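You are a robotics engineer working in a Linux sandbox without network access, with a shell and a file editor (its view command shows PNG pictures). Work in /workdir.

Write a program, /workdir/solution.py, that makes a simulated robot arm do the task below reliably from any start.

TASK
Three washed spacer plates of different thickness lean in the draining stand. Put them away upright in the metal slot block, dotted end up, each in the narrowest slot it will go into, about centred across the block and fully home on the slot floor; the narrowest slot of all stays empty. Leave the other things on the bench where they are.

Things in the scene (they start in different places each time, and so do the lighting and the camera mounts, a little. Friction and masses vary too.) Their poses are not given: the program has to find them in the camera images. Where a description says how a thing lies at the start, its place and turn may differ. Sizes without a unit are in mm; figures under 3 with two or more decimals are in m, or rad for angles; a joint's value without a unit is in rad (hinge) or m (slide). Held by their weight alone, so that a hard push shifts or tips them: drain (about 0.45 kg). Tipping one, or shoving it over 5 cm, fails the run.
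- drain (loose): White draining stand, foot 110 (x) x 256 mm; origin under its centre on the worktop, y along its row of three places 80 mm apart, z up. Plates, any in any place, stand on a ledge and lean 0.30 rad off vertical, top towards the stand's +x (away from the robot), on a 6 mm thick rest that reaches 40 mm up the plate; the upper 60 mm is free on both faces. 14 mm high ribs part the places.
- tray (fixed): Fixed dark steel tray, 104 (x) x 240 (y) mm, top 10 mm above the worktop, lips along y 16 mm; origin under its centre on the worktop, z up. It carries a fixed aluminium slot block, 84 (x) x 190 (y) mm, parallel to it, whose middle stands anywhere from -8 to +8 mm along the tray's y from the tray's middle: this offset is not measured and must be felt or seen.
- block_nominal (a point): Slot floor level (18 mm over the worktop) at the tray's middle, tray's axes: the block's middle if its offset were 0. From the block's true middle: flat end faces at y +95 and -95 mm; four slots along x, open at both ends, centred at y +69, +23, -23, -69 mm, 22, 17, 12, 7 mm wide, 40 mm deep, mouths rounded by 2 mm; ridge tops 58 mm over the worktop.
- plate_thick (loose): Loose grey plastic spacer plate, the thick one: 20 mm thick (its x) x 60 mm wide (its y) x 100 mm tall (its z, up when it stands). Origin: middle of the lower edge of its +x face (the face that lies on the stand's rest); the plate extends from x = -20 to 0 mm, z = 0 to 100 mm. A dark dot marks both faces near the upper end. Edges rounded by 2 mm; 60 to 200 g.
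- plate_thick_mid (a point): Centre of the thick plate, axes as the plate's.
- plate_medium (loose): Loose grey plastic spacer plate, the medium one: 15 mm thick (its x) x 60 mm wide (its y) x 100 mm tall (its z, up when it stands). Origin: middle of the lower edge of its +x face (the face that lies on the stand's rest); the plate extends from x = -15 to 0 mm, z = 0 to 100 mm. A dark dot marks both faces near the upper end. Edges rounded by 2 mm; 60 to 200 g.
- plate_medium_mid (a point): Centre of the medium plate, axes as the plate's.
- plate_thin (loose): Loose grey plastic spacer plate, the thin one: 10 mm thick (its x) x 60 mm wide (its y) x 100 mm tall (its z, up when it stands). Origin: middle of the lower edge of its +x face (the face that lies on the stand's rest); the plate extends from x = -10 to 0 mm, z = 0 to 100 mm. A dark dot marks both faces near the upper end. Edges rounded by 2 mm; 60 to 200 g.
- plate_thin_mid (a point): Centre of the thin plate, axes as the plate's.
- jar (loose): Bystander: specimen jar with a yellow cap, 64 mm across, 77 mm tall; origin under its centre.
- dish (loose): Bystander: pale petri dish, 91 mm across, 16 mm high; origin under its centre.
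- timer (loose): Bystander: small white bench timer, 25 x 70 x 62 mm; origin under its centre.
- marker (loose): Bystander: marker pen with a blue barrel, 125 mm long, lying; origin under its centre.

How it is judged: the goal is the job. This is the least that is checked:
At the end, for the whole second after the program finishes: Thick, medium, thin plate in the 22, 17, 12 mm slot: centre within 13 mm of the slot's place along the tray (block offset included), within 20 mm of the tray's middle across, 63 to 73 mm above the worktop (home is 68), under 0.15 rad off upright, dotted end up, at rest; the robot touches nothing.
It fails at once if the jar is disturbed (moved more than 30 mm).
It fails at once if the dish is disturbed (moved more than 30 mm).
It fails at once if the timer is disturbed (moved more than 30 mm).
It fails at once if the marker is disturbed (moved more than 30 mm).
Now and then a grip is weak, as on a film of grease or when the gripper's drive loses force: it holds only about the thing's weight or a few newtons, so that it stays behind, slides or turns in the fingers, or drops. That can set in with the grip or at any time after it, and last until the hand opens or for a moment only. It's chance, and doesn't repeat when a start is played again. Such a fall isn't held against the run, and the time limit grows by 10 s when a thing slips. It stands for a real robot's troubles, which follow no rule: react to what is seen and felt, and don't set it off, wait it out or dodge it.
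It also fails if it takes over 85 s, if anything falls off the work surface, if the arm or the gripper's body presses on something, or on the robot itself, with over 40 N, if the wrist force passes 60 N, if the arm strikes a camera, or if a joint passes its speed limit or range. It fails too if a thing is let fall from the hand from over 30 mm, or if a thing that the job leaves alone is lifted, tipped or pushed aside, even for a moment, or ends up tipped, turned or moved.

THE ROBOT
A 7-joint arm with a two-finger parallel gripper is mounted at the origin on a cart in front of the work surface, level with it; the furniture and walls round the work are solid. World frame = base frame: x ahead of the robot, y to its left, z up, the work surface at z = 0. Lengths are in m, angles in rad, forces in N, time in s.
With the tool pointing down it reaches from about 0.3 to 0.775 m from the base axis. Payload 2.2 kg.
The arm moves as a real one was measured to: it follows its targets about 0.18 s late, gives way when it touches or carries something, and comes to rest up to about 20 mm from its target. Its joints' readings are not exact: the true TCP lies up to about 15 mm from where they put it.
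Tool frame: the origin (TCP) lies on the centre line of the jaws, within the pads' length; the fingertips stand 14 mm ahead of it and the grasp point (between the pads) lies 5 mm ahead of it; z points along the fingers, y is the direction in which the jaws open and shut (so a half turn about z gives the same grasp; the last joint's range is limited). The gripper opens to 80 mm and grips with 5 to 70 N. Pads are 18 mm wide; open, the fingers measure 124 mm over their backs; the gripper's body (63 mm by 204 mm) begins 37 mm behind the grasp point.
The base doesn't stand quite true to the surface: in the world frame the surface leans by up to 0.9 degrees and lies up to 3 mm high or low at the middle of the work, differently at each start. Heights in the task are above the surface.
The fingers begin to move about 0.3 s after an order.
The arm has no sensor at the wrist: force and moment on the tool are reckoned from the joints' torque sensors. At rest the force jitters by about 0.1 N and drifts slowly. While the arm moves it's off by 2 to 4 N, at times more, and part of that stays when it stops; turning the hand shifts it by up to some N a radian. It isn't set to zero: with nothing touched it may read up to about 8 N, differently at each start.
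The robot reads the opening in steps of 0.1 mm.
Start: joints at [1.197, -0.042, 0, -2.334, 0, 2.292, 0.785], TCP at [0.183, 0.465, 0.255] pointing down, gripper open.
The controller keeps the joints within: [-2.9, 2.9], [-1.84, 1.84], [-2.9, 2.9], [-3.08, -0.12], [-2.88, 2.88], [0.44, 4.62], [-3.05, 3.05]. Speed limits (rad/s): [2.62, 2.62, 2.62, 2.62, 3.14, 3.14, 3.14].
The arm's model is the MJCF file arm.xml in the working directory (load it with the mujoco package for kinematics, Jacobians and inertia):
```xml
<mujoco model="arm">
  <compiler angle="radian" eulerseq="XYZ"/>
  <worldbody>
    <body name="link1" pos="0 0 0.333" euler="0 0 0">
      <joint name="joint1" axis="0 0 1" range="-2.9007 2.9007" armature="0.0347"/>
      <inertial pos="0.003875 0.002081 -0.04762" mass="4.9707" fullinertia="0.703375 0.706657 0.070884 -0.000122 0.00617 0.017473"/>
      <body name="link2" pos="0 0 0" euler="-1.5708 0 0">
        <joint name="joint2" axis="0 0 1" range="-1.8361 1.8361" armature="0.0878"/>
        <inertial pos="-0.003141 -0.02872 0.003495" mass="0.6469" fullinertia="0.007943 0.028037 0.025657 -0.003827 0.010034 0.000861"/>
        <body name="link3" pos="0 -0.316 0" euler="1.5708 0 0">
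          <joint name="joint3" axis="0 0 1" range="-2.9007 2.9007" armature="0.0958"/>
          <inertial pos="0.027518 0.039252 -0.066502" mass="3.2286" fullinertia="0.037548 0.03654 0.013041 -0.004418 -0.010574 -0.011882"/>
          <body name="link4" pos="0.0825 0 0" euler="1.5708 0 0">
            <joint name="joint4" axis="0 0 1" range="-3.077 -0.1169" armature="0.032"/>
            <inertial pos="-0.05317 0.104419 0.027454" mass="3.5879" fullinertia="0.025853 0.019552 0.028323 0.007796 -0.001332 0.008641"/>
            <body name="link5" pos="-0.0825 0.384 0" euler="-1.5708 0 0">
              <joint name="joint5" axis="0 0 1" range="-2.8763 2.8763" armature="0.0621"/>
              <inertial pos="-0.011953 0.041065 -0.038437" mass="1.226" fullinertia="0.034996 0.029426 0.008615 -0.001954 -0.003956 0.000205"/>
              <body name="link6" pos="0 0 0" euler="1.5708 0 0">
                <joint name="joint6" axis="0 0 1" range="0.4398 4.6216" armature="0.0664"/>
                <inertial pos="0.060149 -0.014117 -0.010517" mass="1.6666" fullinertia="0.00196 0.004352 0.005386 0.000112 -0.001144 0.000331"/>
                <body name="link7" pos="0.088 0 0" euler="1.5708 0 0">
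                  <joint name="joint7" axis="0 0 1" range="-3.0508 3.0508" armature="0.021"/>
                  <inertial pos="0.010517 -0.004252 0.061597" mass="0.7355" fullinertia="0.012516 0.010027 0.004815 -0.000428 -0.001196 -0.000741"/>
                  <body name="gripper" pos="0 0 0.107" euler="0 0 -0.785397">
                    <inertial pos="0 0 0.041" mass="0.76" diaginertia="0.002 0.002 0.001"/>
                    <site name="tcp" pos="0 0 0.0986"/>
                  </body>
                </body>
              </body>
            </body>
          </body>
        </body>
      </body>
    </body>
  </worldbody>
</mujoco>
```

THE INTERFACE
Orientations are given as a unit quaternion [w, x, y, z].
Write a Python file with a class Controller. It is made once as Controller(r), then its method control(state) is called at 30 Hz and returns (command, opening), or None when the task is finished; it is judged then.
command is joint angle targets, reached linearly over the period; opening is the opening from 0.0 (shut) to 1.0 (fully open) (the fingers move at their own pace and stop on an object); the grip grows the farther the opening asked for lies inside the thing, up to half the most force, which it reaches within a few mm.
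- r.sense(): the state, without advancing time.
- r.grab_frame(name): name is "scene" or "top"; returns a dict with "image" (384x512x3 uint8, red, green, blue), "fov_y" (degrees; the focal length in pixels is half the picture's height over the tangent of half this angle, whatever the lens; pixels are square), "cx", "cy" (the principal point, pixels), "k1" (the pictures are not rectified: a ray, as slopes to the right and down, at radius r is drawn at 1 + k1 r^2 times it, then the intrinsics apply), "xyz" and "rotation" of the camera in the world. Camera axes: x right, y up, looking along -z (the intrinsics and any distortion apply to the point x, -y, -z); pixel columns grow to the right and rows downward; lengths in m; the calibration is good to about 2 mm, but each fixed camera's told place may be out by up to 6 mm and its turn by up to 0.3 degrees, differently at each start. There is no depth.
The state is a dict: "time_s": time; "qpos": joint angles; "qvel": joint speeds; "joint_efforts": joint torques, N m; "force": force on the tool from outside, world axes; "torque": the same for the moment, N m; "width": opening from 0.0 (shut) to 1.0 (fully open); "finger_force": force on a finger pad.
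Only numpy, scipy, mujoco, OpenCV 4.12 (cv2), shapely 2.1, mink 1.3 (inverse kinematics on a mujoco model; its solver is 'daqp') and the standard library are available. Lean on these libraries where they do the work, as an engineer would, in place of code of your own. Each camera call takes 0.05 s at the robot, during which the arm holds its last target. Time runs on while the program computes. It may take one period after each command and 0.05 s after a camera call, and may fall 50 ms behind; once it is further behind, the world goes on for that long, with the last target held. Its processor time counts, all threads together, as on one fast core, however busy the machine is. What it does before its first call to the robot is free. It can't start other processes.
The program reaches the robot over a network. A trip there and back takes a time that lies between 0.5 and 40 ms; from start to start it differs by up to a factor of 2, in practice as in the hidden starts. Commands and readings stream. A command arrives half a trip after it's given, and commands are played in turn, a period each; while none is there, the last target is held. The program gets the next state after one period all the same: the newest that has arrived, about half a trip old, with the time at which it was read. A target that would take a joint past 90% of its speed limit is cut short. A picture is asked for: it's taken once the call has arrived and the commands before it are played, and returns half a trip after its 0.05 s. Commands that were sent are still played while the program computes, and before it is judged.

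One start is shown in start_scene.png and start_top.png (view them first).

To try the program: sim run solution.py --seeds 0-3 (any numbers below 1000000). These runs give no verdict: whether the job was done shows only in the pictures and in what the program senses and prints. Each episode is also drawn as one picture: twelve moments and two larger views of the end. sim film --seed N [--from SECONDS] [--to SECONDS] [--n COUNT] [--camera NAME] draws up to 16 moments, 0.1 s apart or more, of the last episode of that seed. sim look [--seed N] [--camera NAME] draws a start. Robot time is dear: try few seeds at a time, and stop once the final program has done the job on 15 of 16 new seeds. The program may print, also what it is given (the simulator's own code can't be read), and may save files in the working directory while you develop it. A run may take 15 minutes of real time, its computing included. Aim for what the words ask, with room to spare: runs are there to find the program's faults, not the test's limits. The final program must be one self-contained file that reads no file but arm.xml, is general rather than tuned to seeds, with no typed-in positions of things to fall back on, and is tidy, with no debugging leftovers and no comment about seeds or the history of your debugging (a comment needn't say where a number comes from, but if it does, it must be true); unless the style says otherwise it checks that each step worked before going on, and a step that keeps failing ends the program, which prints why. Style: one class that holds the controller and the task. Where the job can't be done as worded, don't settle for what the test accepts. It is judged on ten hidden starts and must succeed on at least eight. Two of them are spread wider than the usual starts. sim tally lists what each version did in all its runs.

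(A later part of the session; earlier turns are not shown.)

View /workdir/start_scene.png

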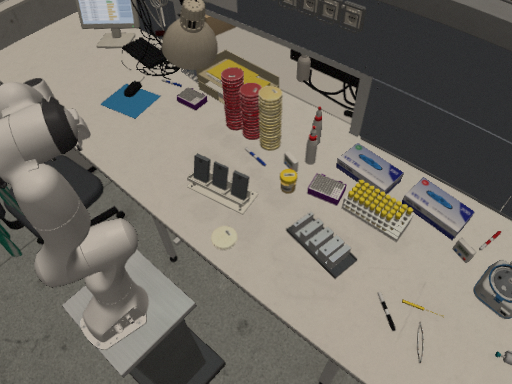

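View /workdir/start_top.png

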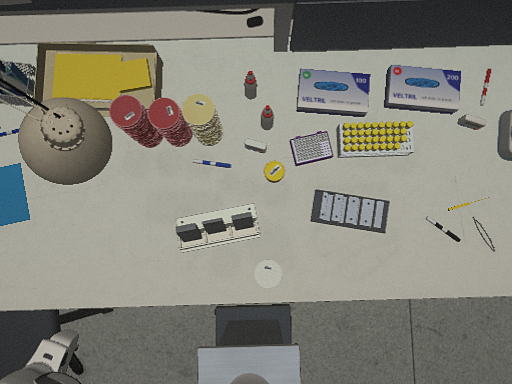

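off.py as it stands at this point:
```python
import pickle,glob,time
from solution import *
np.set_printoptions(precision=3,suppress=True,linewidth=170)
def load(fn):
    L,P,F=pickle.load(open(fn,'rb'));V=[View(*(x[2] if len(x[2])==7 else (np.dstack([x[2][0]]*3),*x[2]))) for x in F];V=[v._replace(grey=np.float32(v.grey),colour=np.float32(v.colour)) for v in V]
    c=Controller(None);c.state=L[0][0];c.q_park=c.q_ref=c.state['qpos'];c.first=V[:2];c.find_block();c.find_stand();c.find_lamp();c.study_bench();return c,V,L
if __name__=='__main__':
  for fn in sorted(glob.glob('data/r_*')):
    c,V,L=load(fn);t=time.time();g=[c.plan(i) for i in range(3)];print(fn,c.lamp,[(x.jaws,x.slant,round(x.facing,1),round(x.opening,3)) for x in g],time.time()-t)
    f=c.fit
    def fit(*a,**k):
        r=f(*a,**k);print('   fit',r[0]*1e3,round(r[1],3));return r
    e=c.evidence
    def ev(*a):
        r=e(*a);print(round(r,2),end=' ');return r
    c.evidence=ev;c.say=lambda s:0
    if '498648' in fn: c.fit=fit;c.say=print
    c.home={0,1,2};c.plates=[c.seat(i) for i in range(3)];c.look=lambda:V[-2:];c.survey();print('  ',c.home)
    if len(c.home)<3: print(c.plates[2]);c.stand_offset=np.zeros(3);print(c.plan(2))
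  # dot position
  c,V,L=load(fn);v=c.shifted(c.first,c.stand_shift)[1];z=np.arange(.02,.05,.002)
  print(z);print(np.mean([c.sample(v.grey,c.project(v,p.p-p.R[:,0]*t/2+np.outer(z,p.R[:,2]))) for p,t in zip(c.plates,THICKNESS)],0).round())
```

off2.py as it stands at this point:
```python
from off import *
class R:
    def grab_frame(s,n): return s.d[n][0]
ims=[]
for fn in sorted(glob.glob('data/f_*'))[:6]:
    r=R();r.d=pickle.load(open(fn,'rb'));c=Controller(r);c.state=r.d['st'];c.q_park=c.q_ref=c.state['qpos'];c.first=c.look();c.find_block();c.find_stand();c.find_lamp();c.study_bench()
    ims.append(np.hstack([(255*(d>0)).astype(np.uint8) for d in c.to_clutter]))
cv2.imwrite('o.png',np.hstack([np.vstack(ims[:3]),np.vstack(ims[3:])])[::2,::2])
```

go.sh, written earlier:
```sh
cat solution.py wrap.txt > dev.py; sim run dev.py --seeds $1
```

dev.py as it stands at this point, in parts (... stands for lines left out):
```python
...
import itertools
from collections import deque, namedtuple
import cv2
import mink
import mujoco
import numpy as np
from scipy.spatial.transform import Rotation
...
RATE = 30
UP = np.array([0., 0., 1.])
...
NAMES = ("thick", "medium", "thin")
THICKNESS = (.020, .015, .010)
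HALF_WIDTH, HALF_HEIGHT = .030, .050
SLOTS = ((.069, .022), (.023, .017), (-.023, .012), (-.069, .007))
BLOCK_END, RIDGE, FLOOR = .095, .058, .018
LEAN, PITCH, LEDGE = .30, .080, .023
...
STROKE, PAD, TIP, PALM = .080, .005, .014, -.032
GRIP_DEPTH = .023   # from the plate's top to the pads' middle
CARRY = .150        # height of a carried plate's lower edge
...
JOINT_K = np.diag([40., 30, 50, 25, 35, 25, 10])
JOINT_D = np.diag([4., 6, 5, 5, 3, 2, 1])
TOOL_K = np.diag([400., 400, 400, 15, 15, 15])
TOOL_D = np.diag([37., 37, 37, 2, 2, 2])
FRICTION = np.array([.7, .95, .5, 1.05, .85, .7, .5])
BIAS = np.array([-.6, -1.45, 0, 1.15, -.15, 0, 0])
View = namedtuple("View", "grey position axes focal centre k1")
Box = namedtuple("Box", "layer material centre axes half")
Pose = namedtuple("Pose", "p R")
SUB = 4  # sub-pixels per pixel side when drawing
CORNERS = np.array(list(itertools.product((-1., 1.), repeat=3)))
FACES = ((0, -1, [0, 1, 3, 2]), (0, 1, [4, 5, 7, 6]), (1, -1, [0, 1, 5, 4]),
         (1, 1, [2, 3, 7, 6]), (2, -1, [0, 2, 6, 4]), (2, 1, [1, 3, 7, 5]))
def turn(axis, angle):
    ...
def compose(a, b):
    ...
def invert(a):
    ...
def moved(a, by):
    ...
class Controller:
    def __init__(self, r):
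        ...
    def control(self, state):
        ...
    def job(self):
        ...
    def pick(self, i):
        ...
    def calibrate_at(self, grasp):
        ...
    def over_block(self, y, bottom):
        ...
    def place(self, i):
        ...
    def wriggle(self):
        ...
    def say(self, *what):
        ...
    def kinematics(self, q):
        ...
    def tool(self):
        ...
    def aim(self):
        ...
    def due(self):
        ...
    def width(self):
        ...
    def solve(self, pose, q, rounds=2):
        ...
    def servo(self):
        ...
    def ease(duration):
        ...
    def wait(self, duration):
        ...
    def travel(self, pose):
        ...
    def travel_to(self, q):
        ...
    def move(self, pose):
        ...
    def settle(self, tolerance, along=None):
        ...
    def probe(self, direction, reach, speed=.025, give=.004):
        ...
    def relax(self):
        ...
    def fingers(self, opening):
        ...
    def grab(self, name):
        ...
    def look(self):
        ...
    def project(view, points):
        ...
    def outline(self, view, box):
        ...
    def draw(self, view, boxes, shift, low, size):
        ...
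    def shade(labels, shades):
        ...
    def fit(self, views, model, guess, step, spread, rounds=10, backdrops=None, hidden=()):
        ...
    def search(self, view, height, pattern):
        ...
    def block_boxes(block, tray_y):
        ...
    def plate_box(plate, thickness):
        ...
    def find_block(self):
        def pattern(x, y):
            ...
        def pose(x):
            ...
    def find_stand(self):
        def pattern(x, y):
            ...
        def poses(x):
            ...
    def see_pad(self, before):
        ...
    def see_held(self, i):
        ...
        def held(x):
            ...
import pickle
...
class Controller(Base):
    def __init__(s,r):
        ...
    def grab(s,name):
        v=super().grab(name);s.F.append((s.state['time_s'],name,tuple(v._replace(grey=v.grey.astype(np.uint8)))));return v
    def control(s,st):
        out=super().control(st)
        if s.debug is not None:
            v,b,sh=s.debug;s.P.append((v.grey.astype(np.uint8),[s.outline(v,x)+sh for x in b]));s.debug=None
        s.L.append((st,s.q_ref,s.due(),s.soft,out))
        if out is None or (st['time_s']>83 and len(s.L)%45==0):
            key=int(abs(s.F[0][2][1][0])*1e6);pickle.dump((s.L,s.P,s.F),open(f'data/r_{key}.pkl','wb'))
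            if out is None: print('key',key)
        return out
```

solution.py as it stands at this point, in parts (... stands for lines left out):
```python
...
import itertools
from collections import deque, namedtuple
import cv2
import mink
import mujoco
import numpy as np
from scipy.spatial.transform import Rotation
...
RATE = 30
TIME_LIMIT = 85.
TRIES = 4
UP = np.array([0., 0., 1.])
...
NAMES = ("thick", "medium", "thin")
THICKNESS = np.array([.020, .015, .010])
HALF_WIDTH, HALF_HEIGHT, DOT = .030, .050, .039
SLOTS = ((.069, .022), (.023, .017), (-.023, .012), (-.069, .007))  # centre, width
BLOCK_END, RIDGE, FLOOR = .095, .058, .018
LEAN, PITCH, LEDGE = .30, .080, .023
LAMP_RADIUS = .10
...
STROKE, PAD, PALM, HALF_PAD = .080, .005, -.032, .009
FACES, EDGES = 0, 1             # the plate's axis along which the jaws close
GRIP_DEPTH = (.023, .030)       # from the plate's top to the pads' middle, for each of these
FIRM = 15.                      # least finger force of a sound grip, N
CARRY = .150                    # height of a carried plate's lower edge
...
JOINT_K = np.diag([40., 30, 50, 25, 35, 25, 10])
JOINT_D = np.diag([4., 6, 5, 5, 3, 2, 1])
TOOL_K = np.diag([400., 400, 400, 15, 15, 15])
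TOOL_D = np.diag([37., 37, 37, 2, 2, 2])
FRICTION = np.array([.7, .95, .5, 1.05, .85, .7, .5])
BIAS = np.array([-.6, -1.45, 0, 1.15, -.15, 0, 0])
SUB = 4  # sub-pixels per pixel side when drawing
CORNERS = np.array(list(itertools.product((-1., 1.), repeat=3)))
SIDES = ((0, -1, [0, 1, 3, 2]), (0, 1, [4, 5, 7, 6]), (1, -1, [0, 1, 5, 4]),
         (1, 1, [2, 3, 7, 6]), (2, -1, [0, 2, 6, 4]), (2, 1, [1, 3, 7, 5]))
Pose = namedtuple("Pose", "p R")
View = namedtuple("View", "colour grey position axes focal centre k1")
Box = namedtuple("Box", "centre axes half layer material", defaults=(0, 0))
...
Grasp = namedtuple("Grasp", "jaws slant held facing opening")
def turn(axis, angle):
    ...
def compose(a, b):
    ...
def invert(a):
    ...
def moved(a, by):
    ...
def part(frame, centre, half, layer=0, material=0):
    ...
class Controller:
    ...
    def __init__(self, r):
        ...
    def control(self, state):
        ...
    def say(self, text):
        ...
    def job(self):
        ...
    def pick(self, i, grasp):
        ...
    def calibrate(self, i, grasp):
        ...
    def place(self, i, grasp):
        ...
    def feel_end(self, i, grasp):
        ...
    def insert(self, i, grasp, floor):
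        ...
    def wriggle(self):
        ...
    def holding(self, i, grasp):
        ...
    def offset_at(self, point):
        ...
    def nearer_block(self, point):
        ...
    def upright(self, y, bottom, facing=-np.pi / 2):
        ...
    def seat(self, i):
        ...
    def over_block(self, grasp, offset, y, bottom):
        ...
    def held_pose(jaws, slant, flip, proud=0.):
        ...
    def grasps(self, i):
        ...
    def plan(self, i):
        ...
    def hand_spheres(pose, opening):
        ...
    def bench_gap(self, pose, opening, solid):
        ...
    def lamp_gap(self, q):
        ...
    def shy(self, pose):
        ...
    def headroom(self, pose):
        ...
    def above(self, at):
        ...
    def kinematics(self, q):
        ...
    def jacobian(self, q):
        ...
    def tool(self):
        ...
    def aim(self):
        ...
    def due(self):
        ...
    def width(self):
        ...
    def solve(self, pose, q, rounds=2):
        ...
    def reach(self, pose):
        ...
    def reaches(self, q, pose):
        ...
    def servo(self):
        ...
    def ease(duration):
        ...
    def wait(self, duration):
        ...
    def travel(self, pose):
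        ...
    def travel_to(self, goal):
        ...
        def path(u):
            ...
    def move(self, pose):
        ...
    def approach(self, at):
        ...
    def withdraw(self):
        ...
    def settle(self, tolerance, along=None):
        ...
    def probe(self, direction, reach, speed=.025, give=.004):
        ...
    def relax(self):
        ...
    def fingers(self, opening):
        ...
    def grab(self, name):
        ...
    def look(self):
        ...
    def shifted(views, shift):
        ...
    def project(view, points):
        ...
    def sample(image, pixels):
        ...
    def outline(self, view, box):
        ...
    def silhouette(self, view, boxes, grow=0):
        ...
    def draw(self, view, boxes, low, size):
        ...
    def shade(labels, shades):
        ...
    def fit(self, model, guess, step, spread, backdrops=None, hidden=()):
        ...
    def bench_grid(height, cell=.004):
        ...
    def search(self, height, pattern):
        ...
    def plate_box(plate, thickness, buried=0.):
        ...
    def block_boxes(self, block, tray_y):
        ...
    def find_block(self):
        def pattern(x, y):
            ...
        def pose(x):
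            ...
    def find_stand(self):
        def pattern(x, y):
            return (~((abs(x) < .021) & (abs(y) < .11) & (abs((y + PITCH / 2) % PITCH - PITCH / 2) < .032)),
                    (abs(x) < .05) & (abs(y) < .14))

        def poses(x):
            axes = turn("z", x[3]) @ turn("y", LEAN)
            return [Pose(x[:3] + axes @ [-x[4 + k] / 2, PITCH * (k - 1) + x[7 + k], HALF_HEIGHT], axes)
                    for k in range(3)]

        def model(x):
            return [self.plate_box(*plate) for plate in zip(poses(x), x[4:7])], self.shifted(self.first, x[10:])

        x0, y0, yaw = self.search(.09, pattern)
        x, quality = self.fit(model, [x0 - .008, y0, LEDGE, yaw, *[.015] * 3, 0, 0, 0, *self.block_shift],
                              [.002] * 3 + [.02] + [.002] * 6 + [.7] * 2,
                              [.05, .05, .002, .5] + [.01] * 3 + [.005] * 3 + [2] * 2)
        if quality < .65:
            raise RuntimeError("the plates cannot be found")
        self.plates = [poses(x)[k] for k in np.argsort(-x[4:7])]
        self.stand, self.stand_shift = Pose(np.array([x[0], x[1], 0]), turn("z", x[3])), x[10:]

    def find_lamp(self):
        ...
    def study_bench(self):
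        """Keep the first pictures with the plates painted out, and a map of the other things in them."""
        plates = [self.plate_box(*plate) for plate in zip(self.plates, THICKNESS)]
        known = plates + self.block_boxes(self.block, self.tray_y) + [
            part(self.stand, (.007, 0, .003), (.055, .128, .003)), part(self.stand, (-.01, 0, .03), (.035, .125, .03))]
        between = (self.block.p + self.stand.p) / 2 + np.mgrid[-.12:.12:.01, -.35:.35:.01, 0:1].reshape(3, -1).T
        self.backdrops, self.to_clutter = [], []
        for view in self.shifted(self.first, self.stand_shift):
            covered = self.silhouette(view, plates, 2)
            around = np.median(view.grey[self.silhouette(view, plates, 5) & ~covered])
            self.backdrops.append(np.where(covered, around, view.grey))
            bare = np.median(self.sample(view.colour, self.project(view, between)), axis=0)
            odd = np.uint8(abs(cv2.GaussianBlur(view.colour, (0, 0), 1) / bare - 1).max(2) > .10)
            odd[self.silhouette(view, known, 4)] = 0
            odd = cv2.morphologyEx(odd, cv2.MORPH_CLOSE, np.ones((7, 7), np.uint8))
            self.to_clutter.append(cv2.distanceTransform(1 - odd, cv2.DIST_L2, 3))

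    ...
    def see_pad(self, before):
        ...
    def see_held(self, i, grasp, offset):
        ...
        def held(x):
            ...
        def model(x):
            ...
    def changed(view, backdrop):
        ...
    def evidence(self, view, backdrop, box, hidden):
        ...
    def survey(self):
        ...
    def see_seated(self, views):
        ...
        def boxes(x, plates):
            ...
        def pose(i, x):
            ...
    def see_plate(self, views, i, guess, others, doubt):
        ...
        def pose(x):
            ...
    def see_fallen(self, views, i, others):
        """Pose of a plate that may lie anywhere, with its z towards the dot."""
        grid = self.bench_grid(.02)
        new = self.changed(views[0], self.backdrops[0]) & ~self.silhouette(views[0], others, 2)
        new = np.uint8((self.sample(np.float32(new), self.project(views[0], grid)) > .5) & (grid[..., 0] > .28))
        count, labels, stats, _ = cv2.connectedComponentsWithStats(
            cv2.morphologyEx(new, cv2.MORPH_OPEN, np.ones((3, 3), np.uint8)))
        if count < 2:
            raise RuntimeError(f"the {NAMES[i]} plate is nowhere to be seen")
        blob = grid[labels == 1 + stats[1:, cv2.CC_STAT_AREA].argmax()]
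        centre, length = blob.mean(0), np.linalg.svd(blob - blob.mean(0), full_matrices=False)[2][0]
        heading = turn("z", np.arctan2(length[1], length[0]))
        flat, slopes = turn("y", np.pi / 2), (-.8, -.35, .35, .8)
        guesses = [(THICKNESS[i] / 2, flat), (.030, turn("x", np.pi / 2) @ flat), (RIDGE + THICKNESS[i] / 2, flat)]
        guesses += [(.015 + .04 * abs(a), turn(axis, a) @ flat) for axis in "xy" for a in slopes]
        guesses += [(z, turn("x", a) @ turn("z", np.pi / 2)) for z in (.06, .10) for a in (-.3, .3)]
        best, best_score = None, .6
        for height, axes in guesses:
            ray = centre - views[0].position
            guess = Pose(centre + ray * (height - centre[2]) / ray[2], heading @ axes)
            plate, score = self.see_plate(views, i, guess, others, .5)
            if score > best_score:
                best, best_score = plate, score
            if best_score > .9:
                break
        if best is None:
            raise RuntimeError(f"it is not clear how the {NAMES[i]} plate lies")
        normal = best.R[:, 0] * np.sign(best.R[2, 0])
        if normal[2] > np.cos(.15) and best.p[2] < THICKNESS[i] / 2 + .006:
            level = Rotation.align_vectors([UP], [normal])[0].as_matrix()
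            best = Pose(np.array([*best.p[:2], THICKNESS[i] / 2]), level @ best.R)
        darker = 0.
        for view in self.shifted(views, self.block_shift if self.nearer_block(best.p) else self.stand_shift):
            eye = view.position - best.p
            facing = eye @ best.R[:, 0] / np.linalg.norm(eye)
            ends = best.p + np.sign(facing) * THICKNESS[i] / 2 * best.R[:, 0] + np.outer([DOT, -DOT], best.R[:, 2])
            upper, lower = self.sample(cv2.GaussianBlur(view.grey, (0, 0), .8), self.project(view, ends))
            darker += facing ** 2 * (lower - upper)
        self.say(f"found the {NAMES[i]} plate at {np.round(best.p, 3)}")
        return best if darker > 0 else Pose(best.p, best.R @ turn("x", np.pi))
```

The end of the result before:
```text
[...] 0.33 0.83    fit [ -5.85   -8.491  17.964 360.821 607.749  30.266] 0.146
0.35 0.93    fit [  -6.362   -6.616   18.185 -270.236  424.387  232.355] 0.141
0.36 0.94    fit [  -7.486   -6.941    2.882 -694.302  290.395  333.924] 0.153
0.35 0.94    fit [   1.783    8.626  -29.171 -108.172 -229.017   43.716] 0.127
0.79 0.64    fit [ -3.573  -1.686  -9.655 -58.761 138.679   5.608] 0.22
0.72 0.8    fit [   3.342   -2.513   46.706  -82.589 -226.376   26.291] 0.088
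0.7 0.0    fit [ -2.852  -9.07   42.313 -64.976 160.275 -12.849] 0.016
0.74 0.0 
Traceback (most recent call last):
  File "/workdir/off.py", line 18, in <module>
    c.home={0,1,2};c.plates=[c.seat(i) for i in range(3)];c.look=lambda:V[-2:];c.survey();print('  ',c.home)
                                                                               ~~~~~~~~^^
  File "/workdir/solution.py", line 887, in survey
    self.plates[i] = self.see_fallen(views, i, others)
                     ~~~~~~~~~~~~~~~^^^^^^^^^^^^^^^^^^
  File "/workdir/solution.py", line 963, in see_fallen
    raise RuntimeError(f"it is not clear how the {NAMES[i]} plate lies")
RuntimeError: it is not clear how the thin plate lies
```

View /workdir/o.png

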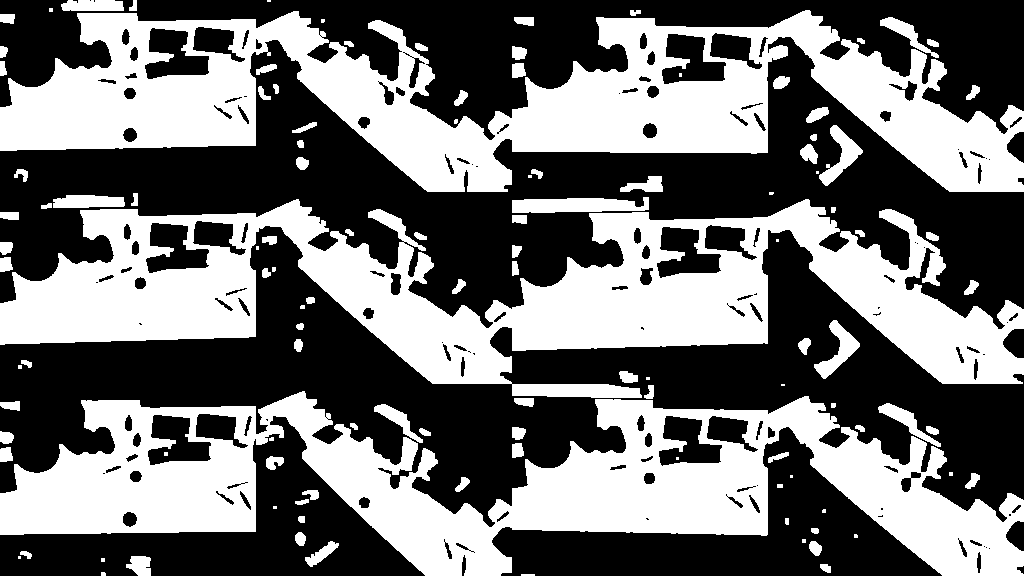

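```bash
cd /workdir; wc solution.py; cat > off2.py <<'E'
from off import *
rows=[]
for k in (498648,467784,449353):
  c,V,L=load(f'data/r_{k}.pkl')
  rows.append(np.hstack([x[120:300,130:420] for v,b in zip(V[-2:],c.backdrops) for x in (v.grey,c.changed(v,b)*255.)]))
cv2.imwrite('o.png',cv2.resize(np.vstack(rows),None,fx=1.6,fy=1.6).astype(np.uint8))
E
python off2.py
```

View /workdir/o.png

```text
  976  5785 49572 solution.py
```

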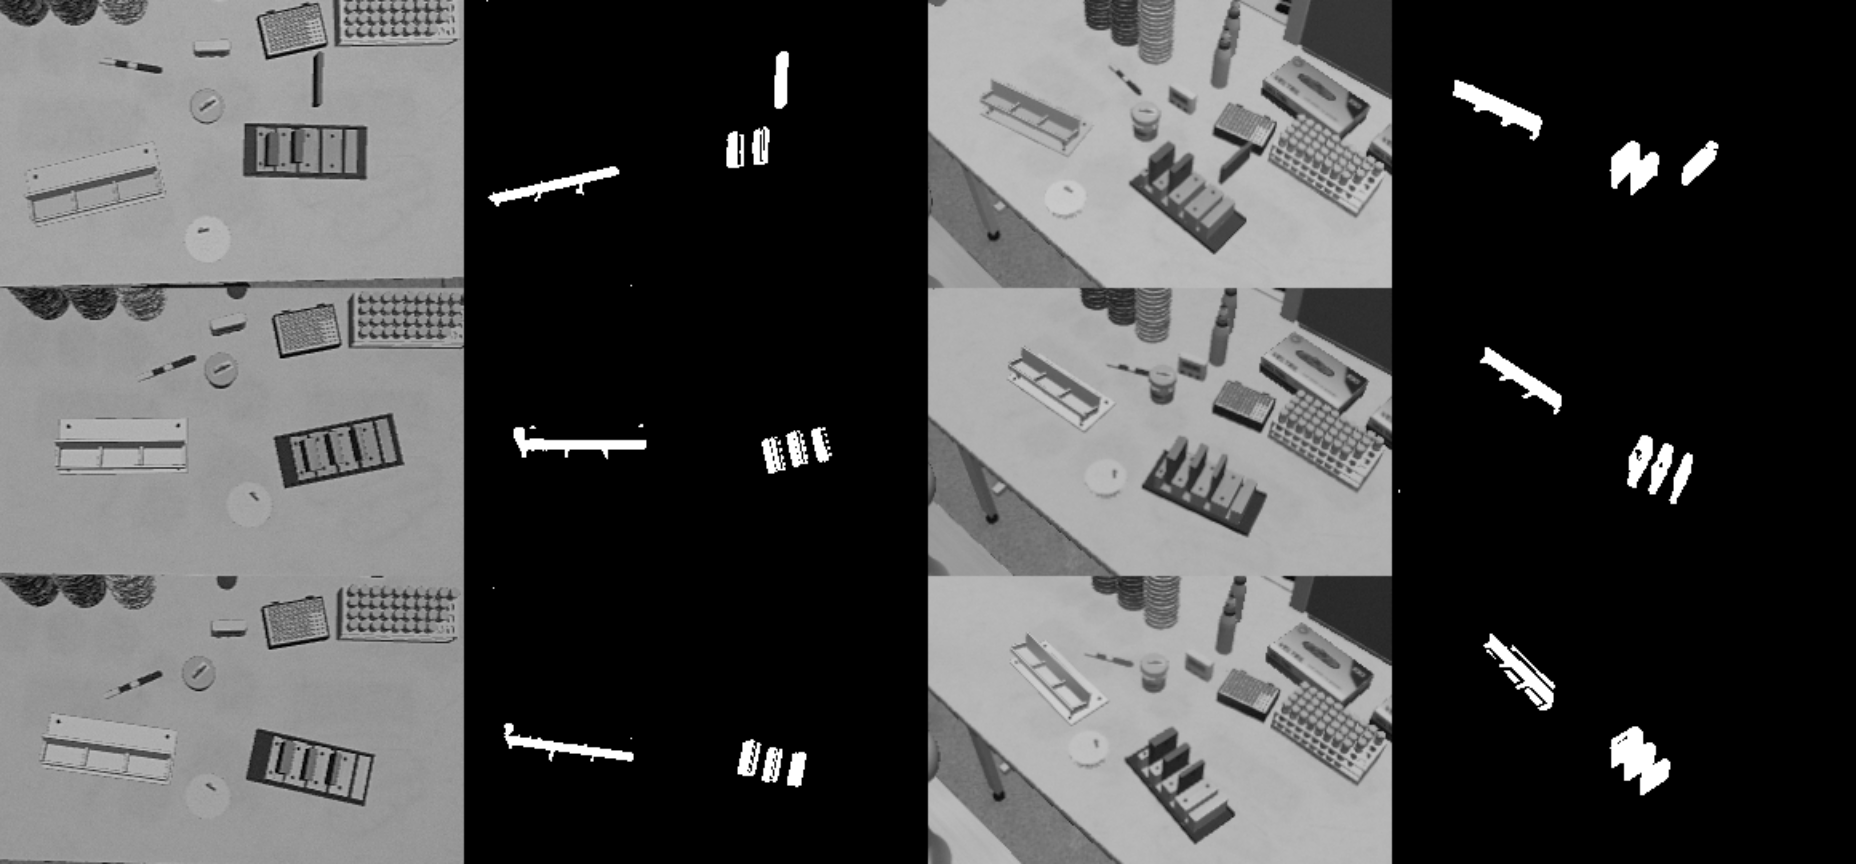

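```bash
cd /workdir; python - <<'E'
s=open('solution.py').read()
s=s.replace('''            self.backdrops.append(np.where(covered, around, view.grey))
''','''            shaded = self.silhouette(view, [self.rest])
            self.backdrops.append(np.where(covered, np.float32(np.where(shaded, .7, 1) * around), view.grey))
''')
s=s.replace('''turn("z", x[3])), x[10:]
''','''turn("z", x[3])), x[10:]
        self.rest = part(Pose(x[:3], self.plates[0].R), (0, 0, .020), (.001, .125, .020))
''')
s=s.replace('''~self.silhouette(views[0], others, 2)
''','''~self.silhouette(views[0], others + [self.rest], 2)
''')
s=s.replace('''        count, labels, stats, _ = cv2.connectedComponentsWithStats(
            cv2.morphologyEx(new, cv2.MORPH_OPEN, np.ones((3, 3), np.uint8)))''','''        new = cv2.morphologyEx(new, cv2.MORPH_OPEN, np.ones((3, 3), np.uint8))
        new = cv2.morphologyEx(new, cv2.MORPH_CLOSE, np.ones((9, 9), np.uint8))
        count, labels, stats, _ = cv2.connectedComponentsWithStats(new)''')
s=s.replace('''            odd = np.uint8(abs(cv2.GaussianBlur(view.colour, (0, 0), 1) / bare - 1).max(2) > .10)
''','''            smooth = cv2.GaussianBlur(view.colour, (0, 0), 1)
            nearby = np.clip(cv2.medianBlur(np.uint8(view.colour), 75), .95 * bare, 1.05 * bare)
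            odd = np.uint8(abs(smooth / nearby - 1).max(2) > .06)
''')
open('solution.py','w').write(s)
w=open('wrap.txt').read()
w=w.replace("    def control(s,st):","""    def see_held(s,i,g,o):
        r=super().see_held(i,g,o);d=compose(r.held,invert(g.held));s.say(f'  held {(r.held.p-g.held.p).round(4)} {Rotation.from_matrix(d.R).as_rotvec()[1]:.3f} off {o.round(4)}');return r
    def wriggle(s):
        r=yield from super().wriggle();s.say(f'  wriggle {r}');return r
    def plan(s,i):
        g=super().plan(i)
        if g.slant or g.opening<.04: s.say(f'  plan {g.jaws} {g.slant} {g.facing:.1f} {g.opening}')
        return g
    def control(s,st):""")
open('wrap.txt','w').write(w)
E
echo 'cat solution.py wrap.txt $2 > dev.py; sim run dev.py --seeds $1 | grep -v -e printed' > go.sh
OMP_NUM_THREADS=1 python off.py | tail -22; sh go.sh 27,9,17
```

```text
0.96 0.99 0.98    {0, 1, 2}
data/r_479706.pkl [0.72 0.39 0.42] [(0, -0.0, -1.6, np.float64(0.056)), (0, -0.0, -1.6, np.float64(0.051)), (0, -0.0, -1.6, np.float64(0.046))] 0.01387333869934082
1.0 0.99 0.98    {0, 1, 2}
data/r_482077.pkl [0.73  0.39  0.405] [(0, -0.0, -1.6, np.float64(0.056)), (0, -0.0, -1.6, np.float64(0.051)), (0, -0.0, -1.6, np.float64(0.046))] 0.014757394790649414
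1.0 1.0 1.0    {0, 1, 2}
data/r_485117.pkl [0.73 0.4  0.42] [(0, -0.0, -1.6, np.float64(0.056)), (0, -0.0, -1.6, np.float64(0.051)), (0, -0.0, -1.6, np.float64(0.046))] 0.014492511749267578
1.0 1.0 1.0    {0, 1, 2}
data/r_495526.pkl [0.73 0.41 0.39] [(0, -0.0, -1.6, np.float64(0.056)), (0, -0.0, -1.6, np.float64(0.051)), (0, -0.0, -1.6, np.float64(0.046))] 0.013977527618408203
1.0 0.99 1.0    {0, 1, 2}
data/r_498648.pkl [0.73  0.39  0.405] [(0, -0.0, -1.6, np.float64(0.056)), (0, -0.0, -1.6, np.float64(0.051)), (0, -0.0, -1.6, np.float64(0.046))] 0.013315439224243164
   fit [  -2.735   -1.585  -32.233   -0.411    4.75    -2.125  -24.857  -10.715  -10.065  -52.159 -103.676  119.683] 0.896
1.0 1.0 0.0    fit [ -2.672  -1.925 -32.492  -4.237   4.655  -2.332 -32.72  -12.123] 0.913
1.0 1.0 thick plate seen -3 mm off centre, -2 mm off the floor
medium plate seen +5 mm off centre, -2 mm off the floor
   fit [   3.055  -11.802   -4.27  -172.338  -70.427   58.027] 0.727
0.0 0.0    fit [   0.086    2.744    5.644 -594.651   99.624  124.12 ] 0.291
0.41 0.69    fit [-1.984 -0.661  0.16  -4.092 -0.134 45.016] 0.95
0.99 0.96 found the thin plate at [ 0.666 -0.257  0.03 ]
   {0, 1}
Pose(p=array([ 0.666, -0.257,  0.03 ]), R=array([[ 0.044,  0.   , -0.999],
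       [ 0.999, -0.004,  0.044],
       [-0.004, -1.   , -0.   ]]))
seed 27: ran (51.63 s, 1.17 s of it while the program computed)
  peaks (forces smoothed over 0.04 s; joint_speed as a share of its limit): {'wrist_N': 11.14, 'joint_speed': 0.52}
      1.1 s    plan 0 -0.25 -1.6 0.055999999999999994
     17.1 s    held [ 0.0027  0.     -0.0153] 0.009 off [ 0.0017 -0.006   0.0201]
     22.0 s  thick plate felt home
     28.6 s    held [-0.0008  0.     -0.0184] -0.017 off [ 0.0017 -0.006   0.0201]
     33.7 s  medium plate felt home
     40.1 s    held [-0.0009  0.     -0.0178] -0.026 off [ 0.0016 -0.0068  0.0201]
     44.3 s    wriggle True
     47.2 s  thin plate felt home
     50.0 s  thick plate seen +2 mm off centre, -1 mm off the floor
     50.0 s  medium plate seen +2 mm off centre, -1 mm off the floor
     50.0 s  thin plate seen +1 mm off centre, -1 mm off the floor
     50.3 s  all three plates seen home
    key 454844
seed 9: ran (46.7 s, 0.97 s of it while the program computed)
  peaks (forces smoothed over 0.04 s; joint_speed as a share of its limit): {'wrist_N': 11.51, 'joint_speed': 0.52}
     15.0 s    held [ 0.0013  0.     -0.0038] -0.094 off [ 0.0015 -0.01    0.0104]
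     19.9 s  thick plate felt home
     25.9 s    held [ 0.0022  0.     -0.0051] -0.090 off [ 0.0014 -0.0098  0.0104]
     30.9 s  medium plate felt home
     30.9 s    plan 0 -0.25 -1.6 0.046
     37.2 s    held [0.0018 0.     0.0009] -0.047 off [ 0.0014 -0.0098  0.0104]
     42.4 s  thin plate felt home
     45.0 s  thick plate seen -2 mm off centre, -3 mm off the floor
     45.0 s  medium plate seen +2 mm off centre, -3 mm off the floor
     45.0 s  thin plate seen +2 mm off centre, -2 mm off the floor
     45.4 s  all three plates seen home
    key 467784
seed 17: ran (56.6 s, 1.29 s of it while the program computed)
  peaks (forces smoothed over 0.04 s; joint_speed as a share of its limit): {'wrist_N': 12.72, 'joint_speed': 0.65}
     17.4 s    held [-0.0114  0.     -0.0032] -0.048 off [ 0.0048 -0.0045  0.0087]
     23.2 s  thick plate felt home
     31.2 s    held [-0.0117  0.     -0.0019] -0.048 off [ 0.0048 -0.0045  0.0087]
     36.8 s    wriggle True
     39.7 s  medium plate felt home
     47.5 s    held [-0.0103  0.     -0.0036] -0.052 off [ 0.0049 -0.0058  0.0087]
     53.1 s  thin plate felt home
     55.0 s  thick plate seen +3 mm off centre, +1 mm off the floor
     55.0 s  medium plate seen +3 mm off centre, +1 mm off the floor
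     55.0 s  thin plate seen +3 mm off centre, -0 mm off the floor
     55.3 s  all three plates seen home
    key 474192
seed 9 drawn, picture: /workdir/pics/film_50_9.png
seed 17 drawn, picture: /workdir/pics/film_50_17.png
seed 27 drawn, picture: /workdir/pics/film_50_27.png
3 run
Traceback (most recent call last):
  File "/workdir/off.py", line 19, in <module>
    if len(c.home)<3: print(c.plates[2]);c.stand_offset=np.zeros(3);print(c.plan(2))
                                                                          ~~~~~~^^^
  File "/workdir/solution.py", line 385, in plan
    raise RuntimeError(f"there is no room to grasp the {NAMES[i]} plate as it lies")
RuntimeError: there is no room to grasp the thin plate as it lies
```

```bash
cd /workdir; cat > off2.py <<'E'
from off import *
c,V,L=load('data/r_498648.pkl');c.home={0,1,2};c.plates=[c.seat(i) for i in range(3)];c.look=lambda:V[-2:];c.survey();c.stand_offset=np.zeros(3)
def explain(c,i):
  bg=c.bench_gap;S=[]
  def f(p,o,solid): S[:]=solid;return bg(p,o,solid)
  c.bench_gap=f
  try: print(c.plan(i)[:2])
  except RuntimeError as e: print(e)
  c.bench_gap=bg
  for g in c.grasps(i):
    at=compose(c.plates[i],invert(g.held));grip=(THICKNESS[i],.06)[g.jaws]+.007
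    stops=[(at,g.opening),(c.over_block(g,0.,SLOTS[i][0],FLOOR),grip),(c.above(at),g.opening),(c.over_block(g,0.,SLOTS[i][0],CARRY),grip)]
    print(g.jaws,g.slant,round(g.facing),round(g.opening,3),np.array([bg(*s,S) for s in stops]),round(bg(*stops[0],[]),3),[int(c.reaches(c.reach(p),p)) for p,_ in stops],c.reach(stops[0][0]).round(1),c.reach(stops[1][0]).round(1))
explain(c,2)
for yaw in np.arange(0,6.2,.785):
  print('flat',yaw);c.plates[2]=Pose(np.array([.45,-.02,.005]),turn('z',yaw)@turn('y',np.pi/2))
  try: print(c.plan(2)[:2])
  except RuntimeError as e: explain(c,2)
E
python off2.py
```

```text
  0.0 s  thick plate seen -3 mm off centre, -2 mm off the floor
  0.0 s  medium plate seen +5 mm off centre, -2 mm off the floor
  0.0 s  found the thin plate at [ 0.666 -0.257  0.03 ]
there is no room to grasp the thin plate as it lies
0 -0.8 -2 0.046 [-0.014  0.013  0.05   0.104] 0.038 [1, 1, 1, 1] [-0.6  0.9 -0.  -1.9 -0.9  3.6 -1.9] [-0.4  0.4  0.  -2.2  2.3  2.8 -1.8]
0 -0.8 2 0.046 [-0.014  0.01   0.05   0.105] 0.038 [1, 1, 1, 1] [-0.6  0.9 -0.  -1.9 -0.9  3.6 -1.9] [-0.4  1.  -0.  -1.1 -0.2  1.4 -2.6]
0 -0.8 2 0.046 [-0.012  0.01   0.05   0.105] 0.038 [1, 1, 1, 1] [-0.6  0.9  0.  -1.9 -0.9  3.6  1.2] [-0.4  1.  -0.  -1.1 -0.2  1.4  0.5]
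0 -0.8 -2 0.046 [-0.012  0.013  0.05   0.104] 0.038 [1, 1, 1, 0] [-0.6  0.9  0.  -1.9 -0.9  3.6  1.2] [-0.7  0.6 -0.  -2.4 -0.8  3.8 -2.2]
0 -0.8 -2 0.022 [-0.014  0.013  0.054  0.104] 0.038 [1, 1, 1, 1] [-0.6  0.9 -0.  -1.9 -0.9  3.6 -1.9] [-0.4  0.4  0.  -2.2  2.3  2.8 -1.8]
0 -0.8 2 0.022 [-0.014  0.01   0.054  0.105] 0.038 [1, 1, 1, 1] [-0.6  0.9 -0.  -1.9 -0.9  3.6 -1.9] [-0.4  1.  -0.  -1.1 -0.2  1.4 -2.6]
0 -0.8 2 0.022 [-0.012  0.01   0.054  0.105] 0.038 [1, 1, 1, 1] [-0.6  0.9  0.  -1.9 -0.9  3.6  1.2] [-0.4  1.  -0.  -1.1 -0.2  1.4  0.5]
0 -0.8 -2 0.022 [-0.012  0.013  0.054  0.104] 0.038 [1, 1, 1, 0] [-0.6  0.9  0.  -1.9 -0.9  3.6  1.2] [-0.7  0.6 -0.  -2.4 -0.8  3.8 -2.2]
0 -1.15 -2 0.046 [0.011 0.017 0.06  0.104] 0.043 [0, 1, 0, 1] [-0.5  0.7  0.2 -1.9  0.3  3.  -3.1] [-0.6  0.4 -0.  -2.4  2.5  2.3 -2.1]
0 -1.15 2 0.046 [0.011 0.012 0.06  0.105] 0.043 [0, 0, 0, 0] [-0.5  0.7  0.2 -1.9  0.3  3.  -3.1] [-0.3  1.5 -0.  -0.3 -0.3  0.7 -2.7]
0 -1.15 2 0.046 [0.011 0.012 0.06  0.105] 0.043 [1, 0, 1, 0] [-0.3  0.7 -0.  -1.9  0.7  3.  -0.2] [-0.3  1.5 -0.  -0.3 -0.3  0.7  0.4]
0 -1.15 -2 0.046 [0.011 0.017 0.06  0.104] 0.043 [1, 1, 1, 0] [-0.3  0.7 -0.  -1.9  0.7  3.  -0.2] [-0.7  0.8  0.  -2.3 -0.7  4.3 -2.4]
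0 -1.15 -2 0.022 [0.011 0.017 0.063 0.104] 0.043 [0, 1, 0, 1] [-0.5  0.7  0.2 -1.9  0.3  3.  -3.1] [-0.6  0.4 -0.  -2.4  2.5  2.3 -2.1]
0 -1.15 2 0.022 [0.011 0.012 0.063 0.105] 0.043 [0, 0, 0, 0] [-0.5  0.7  0.2 -1.9  0.3  3.  -3.1] [-0.3  1.5 -0.  -0.3 -0.3  0.7 -2.7]
0 -1.15 2 0.022 [0.011 0.012 0.063 0.105] 0.043 [1, 0, 1, 0] [-0.3  0.7 -0.  -1.9  0.7  3.  -0.2] [-0.3  1.5 -0.  -0.3 -0.3  0.7  0.4]
0 -1.15 -2 0.022 [0.011 0.017 0.063 0.104] 0.043 [1, 1, 1, 0] [-0.3  0.7 -0.  -1.9  0.7  3.  -0.2] [-0.7  0.8  0.  -2.3 -0.7  4.3 -2.4]
flat 0.0
there is no room to grasp the thin plate as it lies
1 -0.8 -2 0.08 [-0.022 -0.007  0.067  0.099] -0.022 [1, 1, 1, 1] [-0.   0.8 -0.  -1.8 -0.   1.8 -2.4] [-0.3  0.5 -0.  -2.1 -1.3  2.3  0. ]
1 -0.8 2 0.08 [-0.022  0.019  0.067  0.106] -0.022 [1, 1, 1, 1] [-0.   0.8 -0.  -1.8 -0.   1.8 -2.4] [-0.7  0.7  0.  -1.7  0.7  1.8  1.4]
1 -0.8 2 0.08 [-0.022  0.019  0.067  0.106] -0.022 [1, 1, 1, 1] [-0.   0.8 -0.  -1.8 -0.   1.8  0.8] [-0.7  0.7  0.  -1.7  0.7  1.8 -1.7]
1 -0.8 -2 0.08 [-0.022 -0.007  0.067  0.099] -0.022 [1, 0, 1, 0] [-0.   0.8 -0.  -1.8 -0.   1.8  0.8] [ 0.2  0.6 -0.5 -2.1 -1.   2.5  3.1]
1 -1.0 -2 0.08 [-0.012 -0.012  0.074  0.099] 0.005 [1, 1, 1, 1] [-0.   0.6 -0.  -2.  -0.   2.1 -2.4] [-0.2  0.6 -0.  -2.1 -1.4  2.1  0.2]
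1 -1.0 2 0.08 [-0.012  0.019  0.074  0.106] 0.005 [1, 1, 1, 1] [-0.   0.6 -0.  -2.  -0.   2.1 -2.4] [-0.7  0.8  0.  -1.5  0.7  1.6  1.4]
1 -1.0 2 0.08 [-0.012  0.019  0.074  0.106] 0.005 [1, 1, 1, 1] [-0.   0.6 -0.  -2.  -0.   2.1  0.8] [-0.7  0.8  0.  -1.5  0.7  1.6 -1.8]
1 -1.0 -2 0.08 [-0.012 -0.012  0.074  0.099] 0.005 [1, 0, 1, 0] [-0.   0.6 -0.  -2.  -0.   2.1  0.8] [ 0.6  0.8 -0.9 -2.1 -0.8  2.6  3.1]
1 -1.2 -2 0.08 [-0.012 -0.012  0.08   0.092] 0.004 [1, 1, 1, 1] [-0.   0.5 -0.  -2.2 -0.   2.4 -2.4] [-0.1  0.6  0.  -2.  -1.5  1.9  0.3]
1 -1.2 2 0.08 [-0.012  0.018  0.08   0.105] 0.004 [1, 1, 1, 1] [-0.   0.5 -0.  -2.2 -0.   2.4 -2.4] [-0.7  1.   0.  -1.4  0.8  1.4  1.4]
1 -1.2 2 0.08 [-0.012  0.018  0.08   0.105] 0.004 [1, 1, 1, 1] [-0.   0.5 -0.  -2.2 -0.   2.4  0.8] [-0.7  1.   0.  -1.4  0.8  1.4 -1.8]
1 -1.2 -2 0.08 [-0.012 -0.012  0.08   0.092] 0.004 [1, 0, 1, 0] [-0.   0.5 -0.  -2.2 -0.   2.4  0.8] [ 0.8  1.1 -1.  -2.1 -0.6  2.6  3.1]
flat 0.785
(1, -1.2)
flat 1.57
(1, -1.2)
flat 2.355
there is no room to grasp the thin plate as it lies
1 -0.8 -2 0.08 [-0.012 -0.007  0.101  0.099] -0.012 [1, 1, 0, 1] [ 0.4  0.8 -0.  -2.5  1.1  4.   1. ] [-0.3  0.5 -0.  -2.1 -1.3  2.3  0. ]
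1 -0.8 2 0.08 [-0.012  0.019  0.101  0.106] -0.012 [1, 1, 0, 1] [ 0.4  0.8 -0.  -2.5  1.1  4.   1. ] [-0.7  0.7  0.  -1.7  0.7  1.8  1.4]
1 -0.8 2 0.08 [-0.012  0.019  0.101  0.106] -0.012 [1, 1, 1, 1] [ 0.1  0.4 -0.  -2.5 -2.1  2.5  0.5] [-0.7  0.7  0.  -1.7  0.7  1.8 -1.7]
1 -0.8 -2 0.08 [-0.012 -0.007  0.101  0.099] -0.012 [1, 0, 1, 0] [ 0.1  0.4 -0.  -2.5 -2.1  2.5  0.5] [ 0.2  0.6 -0.5 -2.1 -1.   2.5  3.1]
1 -1.0 -2 0.08 [-0.012 -0.012  0.099  0.099] -0.012 [1, 1, 0, 1] [ 0.4  0.7 -0.  -2.5  1.1  3.7  0.9] [-0.2  0.6 -0.  -2.1 -1.4  2.1  0.2]
1 -1.0 2 0.08 [-0.012  0.019  0.099  0.106] -0.012 [1, 1, 0, 1] [ 0.4  0.7 -0.  -2.5  1.1  3.7  0.9] [-0.7  0.8  0.  -1.5  0.7  1.6  1.4]
1 -1.0 2 0.08 [-0.012  0.019  0.099  0.106] -0.012 [1, 1, 1, 1] [ 0.   0.4 -0.  -2.5 -2.   2.7  0.4] [-0.7  0.8  0.  -1.5  0.7  1.6 -1.8]
1 -1.0 -2 0.08 [-0.012 -0.012  0.099  0.099] -0.012 [1, 0, 1, 0] [ 0.   0.4 -0.  -2.5 -2.   2.7  0.4] [ 0.6  0.8 -0.9 -2.1 -0.8  2.6  3.1]
1 -1.2 -2 0.08 [-0.012 -0.012  0.097  0.092] -0.012 [0, 1, 1, 1] [-0.2  0.4  0.1 -2.5 -1.6  2.9  3.1] [-0.1  0.6  0.  -2.  -1.5  1.9  0.3]
1 -1.2 2 0.08 [-0.012  0.018  0.097  0.105] -0.012 [0, 1, 1, 1] [-0.2  0.4  0.1 -2.5 -1.6  2.9  3.1] [-0.7  1.   0.  -1.4  0.8  1.4  1.4]
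1 -1.2 2 0.08 [-0.012  0.018  0.097  0.105] -0.012 [1, 1, 1, 1] [-0.1  0.4  0.  -2.5 -1.7  2.9  0. ] [-0.7  1.   0.  -1.4  0.8  1.4 -1.8]
1 -1.2 -2 0.08 [-0.012 -0.012  0.097  0.092] -0.012 [1, 0, 1, 0] [-0.1  0.4  0.  -2.5 -1.7  2.9  0. ] [ 0.8  1.1 -1.  -2.1 -0.6  2.6  3.1]
flat 3.14
there is no room to grasp the thin plate as it lies
1 -0.8 -2 0.08 [-0.033 -0.007  0.126  0.099] -0.033 [1, 1, 0, 1] [-0.1  0.8 -0.  -2.7 -0.1  4.3  0.8] [-0.3  0.5 -0.  -2.1 -1.3  2.3  0. ]
1 -0.8 2 0.08 [-0.033  0.019  0.126  0.106] -0.033 [1, 1, 0, 1] [-0.1  0.8 -0.  -2.7 -0.1  4.3  0.8] [-0.7  0.7  0.  -1.7  0.7  1.8  1.4]
1 -0.8 2 0.08 [-0.015  0.019  0.126  0.106] -0.015 [1, 1, 0, 1] [-0.1  0.8 -0.  -2.7 -0.1  4.3 -2.4] [-0.7  0.7  0.  -1.7  0.7  1.8 -1.7]
1 -0.8 -2 0.08 [-0.015 -0.007  0.126  0.099] -0.015 [1, 0, 0, 0] [-0.1  0.8 -0.  -2.7 -0.1  4.3 -2.4] [ 0.2  0.6 -0.5 -2.1 -1.   2.5  3.1]
1 -1.0 -2 0.08 [-0.012 -0.012  0.123  0.099] -0.012 [1, 1, 0, 1] [-0.1  0.6 -0.  -2.7 -0.1  4.   0.8] [-0.2  0.6 -0.  -2.1 -1.4  2.1  0.2]
1 -1.0 2 0.08 [-0.012  0.019  0.123  0.106] -0.012 [1, 1, 0, 1] [-0.1  0.6 -0.  -2.7 -0.1  4.   0.8] [-0.7  0.8  0.  -1.5  0.7  1.6  1.4]
1 -1.0 2 0.08 [-0.012  0.019  0.123  0.106] -0.012 [1, 1, 0, 1] [-0.1  0.6 -0.  -2.7 -0.1  4.  -2.4] [-0.7  0.8  0.  -1.5  0.7  1.6 -1.8]
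1 -1.0 -2 0.08 [-0.012 -0.012  0.123  0.099] -0.012 [1, 0, 0, 0] [-0.1  0.6 -0.  -2.7 -0.1  4.  -2.4] [ 0.6  0.8 -0.9 -2.1 -0.8  2.6  3.1]
1 -1.2 -2 0.08 [-0.012 -0.012  0.12   0.092] -0.012 [1, 1, 0, 1] [-0.1  0.5  0.  -2.7 -0.1  3.6  0.8] [-0.1  0.6  0.  -2.  -1.5  1.9  0.3]
1 -1.2 2 0.08 [-0.012  0.018  0.12   0.105] -0.012 [1, 1, 0, 1] [-0.1  0.5  0.  -2.7 -0.1  3.6  0.8] [-0.7  1.   0.  -1.4  0.8  1.4  1.4]
1 -1.2 2 0.08 [-0.012  0.018  0.12   0.105] -0.012 [1, 1, 0, 1] [-0.1  0.5  0.  -2.7 -0.1  3.6 -2.4] [-0.7  1.   0.  -1.4  0.8  1.4 -1.8]
1 -1.2 -2 0.08 [-0.012 -0.012  0.12   0.092] -0.012 [1, 0, 0, 0] [-0.1  0.5  0.  -2.7 -0.1  3.6 -2.4] [ 0.8  1.1 -1.  -2.1 -0.6  2.6  3.1]
flat 3.9250000000000003
there is no room to grasp the thin plate as it lies
1 -0.8 -2 0.08 [-0.026 -0.007  0.08   0.099] -0.026 [1, 1, 1, 1] [-0.2  0.4 -0.  -2.5  1.9  2.5 -2.1] [-0.3  0.5 -0.  -2.1 -1.3  2.3  0. ]
1 -0.8 2 0.08 [-0.026  0.019  0.08   0.106] -0.026 [1, 1, 1, 1] [-0.2  0.4 -0.  -2.5  1.9  2.5 -2.1] [-0.7  0.7  0.  -1.7  0.7  1.8  1.4]
1 -0.8 2 0.08 [-0.035  0.019  0.08   0.106] -0.035 [1, 1, 1, 1] [-0.2  0.4  0.  -2.5  1.9  2.5  1.1] [-0.7  0.7  0.  -1.7  0.7  1.8 -1.7]
1 -0.8 -2 0.08 [-0.035 -0.007  0.08   0.099] -0.035 [1, 0, 1, 0] [-0.2  0.4  0.  -2.5  1.9  2.5  1.1] [ 0.2  0.6 -0.5 -2.1 -1.   2.5  3.1]
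1 -1.0 -2 0.08 [-0.012 -0.012  0.081  0.099] -0.012 [1, 1, 1, 1] [-0.1  0.4 -0.  -2.5  1.9  2.7 -1.9] [-0.2  0.6 -0.  -2.1 -1.4  2.1  0.2]
1 -1.0 2 0.08 [-0.012  0.019  0.081  0.106] -0.012 [1, 1, 1, 1] [-0.1  0.4 -0.  -2.5  1.9  2.7 -1.9] [-0.7  0.8  0.  -1.5  0.7  1.6  1.4]
1 -1.0 2 0.08 [-0.012  0.019  0.081  0.106] -0.012 [1, 1, 1, 1] [-0.1  0.4  0.  -2.5  1.9  2.7  1.2] [-0.7  0.8  0.  -1.5  0.7  1.6 -1.8]
1 -1.0 -2 0.08 [-0.012 -0.012  0.081  0.099] -0.012 [1, 0, 1, 0] [-0.1  0.4  0.  -2.5  1.9  2.7  1.2] [ 0.6  0.8 -0.9 -2.1 -0.8  2.6  3.1]
1 -1.2 -2 0.08 [-0.011 -0.012  0.082  0.092] -0.011 [1, 1, 1, 1] [-0.   0.4  0.  -2.5  1.6  2.9 -1.6] [-0.1  0.6  0.  -2.  -1.5  1.9  0.3]
1 -1.2 2 0.08 [-0.011  0.018  0.082  0.105] -0.011 [1, 1, 1, 1] [-0.   0.4  0.  -2.5  1.6  2.9 -1.6] [-0.7  1.   0.  -1.4  0.8  1.4  1.4]
1 -1.2 2 0.08 [-0.011  0.018  0.082  0.105] -0.011 [1, 1, 1, 1] [-0.   0.4 -0.  -2.5  1.6  2.9  1.5] [-0.7  1.   0.  -1.4  0.8  1.4 -1.8]
1 -1.2 -2 0.08 [-0.011 -0.012  0.082  0.092] -0.011 [1, 0, 1, 0] [-0.   0.4 -0.  -2.5  1.6  2.9  1.5] [ 0.8  1.1 -1.  -2.1 -0.6  2.6  3.1]
flat 4.71
there is no room to grasp the thin plate as it lies
1 -0.8 -2 0.08 [-0.021 -0.007  0.058  0.099] -0.012 [1, 1, 1, 1] [-0.3  0.5 -0.  -2.3  1.   2.2 -2. ] [-0.3  0.5 -0.  -2.1 -1.3  2.3  0. ]
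1 -0.8 2 0.08 [-0.021  0.019  0.058  0.106] -0.012 [1, 1, 1, 1] [-0.3  0.5 -0.  -2.3  1.   2.2 -2. ] [-0.7  0.7  0.  -1.7  0.7  1.8  1.4]
1 -0.8 2 0.08 [-0.012  0.019  0.058  0.106] -0.012 [1, 1, 1, 1] [-0.3  0.5 -0.  -2.3  1.   2.2  1.2] [-0.7  0.7  0.  -1.7  0.7  1.8 -1.7]
1 -0.8 -2 0.08 [-0.012 -0.007  0.058  0.099] -0.012 [1, 0, 1, 0] [-0.3  0.5 -0.  -2.3  1.   2.2  1.2] [ 0.2  0.6 -0.5 -2.1 -1.   2.5  3.1]
1 -1.0 -2 0.08 [-0.012 -0.012  0.072  0.099] -0.012 [1, 1, 1, 1] [-0.2  0.5  0.  -2.3  1.   2.4 -1.9] [-0.2  0.6 -0.  -2.1 -1.4  2.1  0.2]
1 -1.0 2 0.08 [-0.012  0.019  0.072  0.106] -0.012 [1, 1, 1, 1] [-0.2  0.5  0.  -2.3  1.   2.4 -1.9] [-0.7  0.8  0.  -1.5  0.7  1.6  1.4]
1 -1.0 2 0.08 [-0.012  0.019  0.072  0.106] -0.012 [1, 1, 1, 1] [-0.2  0.5  0.  -2.3  1.   2.4  1.3] [-0.7  0.8  0.  -1.5  0.7  1.6 -1.8]
1 -1.0 -2 0.08 [-0.012 -0.012  0.072  0.099] -0.012 [1, 0, 1, 0] [-0.2  0.5  0.  -2.3  1.   2.4  1.3] [ 0.6  0.8 -0.9 -2.1 -0.8  2.6  3.1]
1 -1.2 -2 0.08 [-0.012 -0.012  0.086  0.092] -0.012 [1, 1, 1, 1] [-0.1  0.5  0.  -2.4  0.9  2.6 -1.7] [-0.1  0.6  0.  -2.  -1.5  1.9  0.3]
1 -1.2 2 0.08 [-0.012  0.018  0.086  0.105] -0.012 [1, 1, 1, 1] [-0.1  0.5  0.  -2.4  0.9  2.6 -1.7] [-0.7  1.   0.  -1.4  0.8  1.4  1.4]
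1 -1.2 2 0.08 [-0.012  0.018  0.086  0.105] -0.012 [1, 1, 1, 1] [-0.1  0.5  0.  -2.4  0.9  2.6  1.4] [-0.7  1.   0.  -1.4  0.8  1.4 -1.8]
1 -1.2 -2 0.08 [-0.012 -0.012  0.086  0.092] -0.012 [1, 0, 1, 0] [-0.1  0.5  0.  -2.4  0.9  2.6  1.4] [ 0.8  1.1 -1.  -2.1 -0.6  2.6  3.1]
flat 5.495
(1, -1.0)
```

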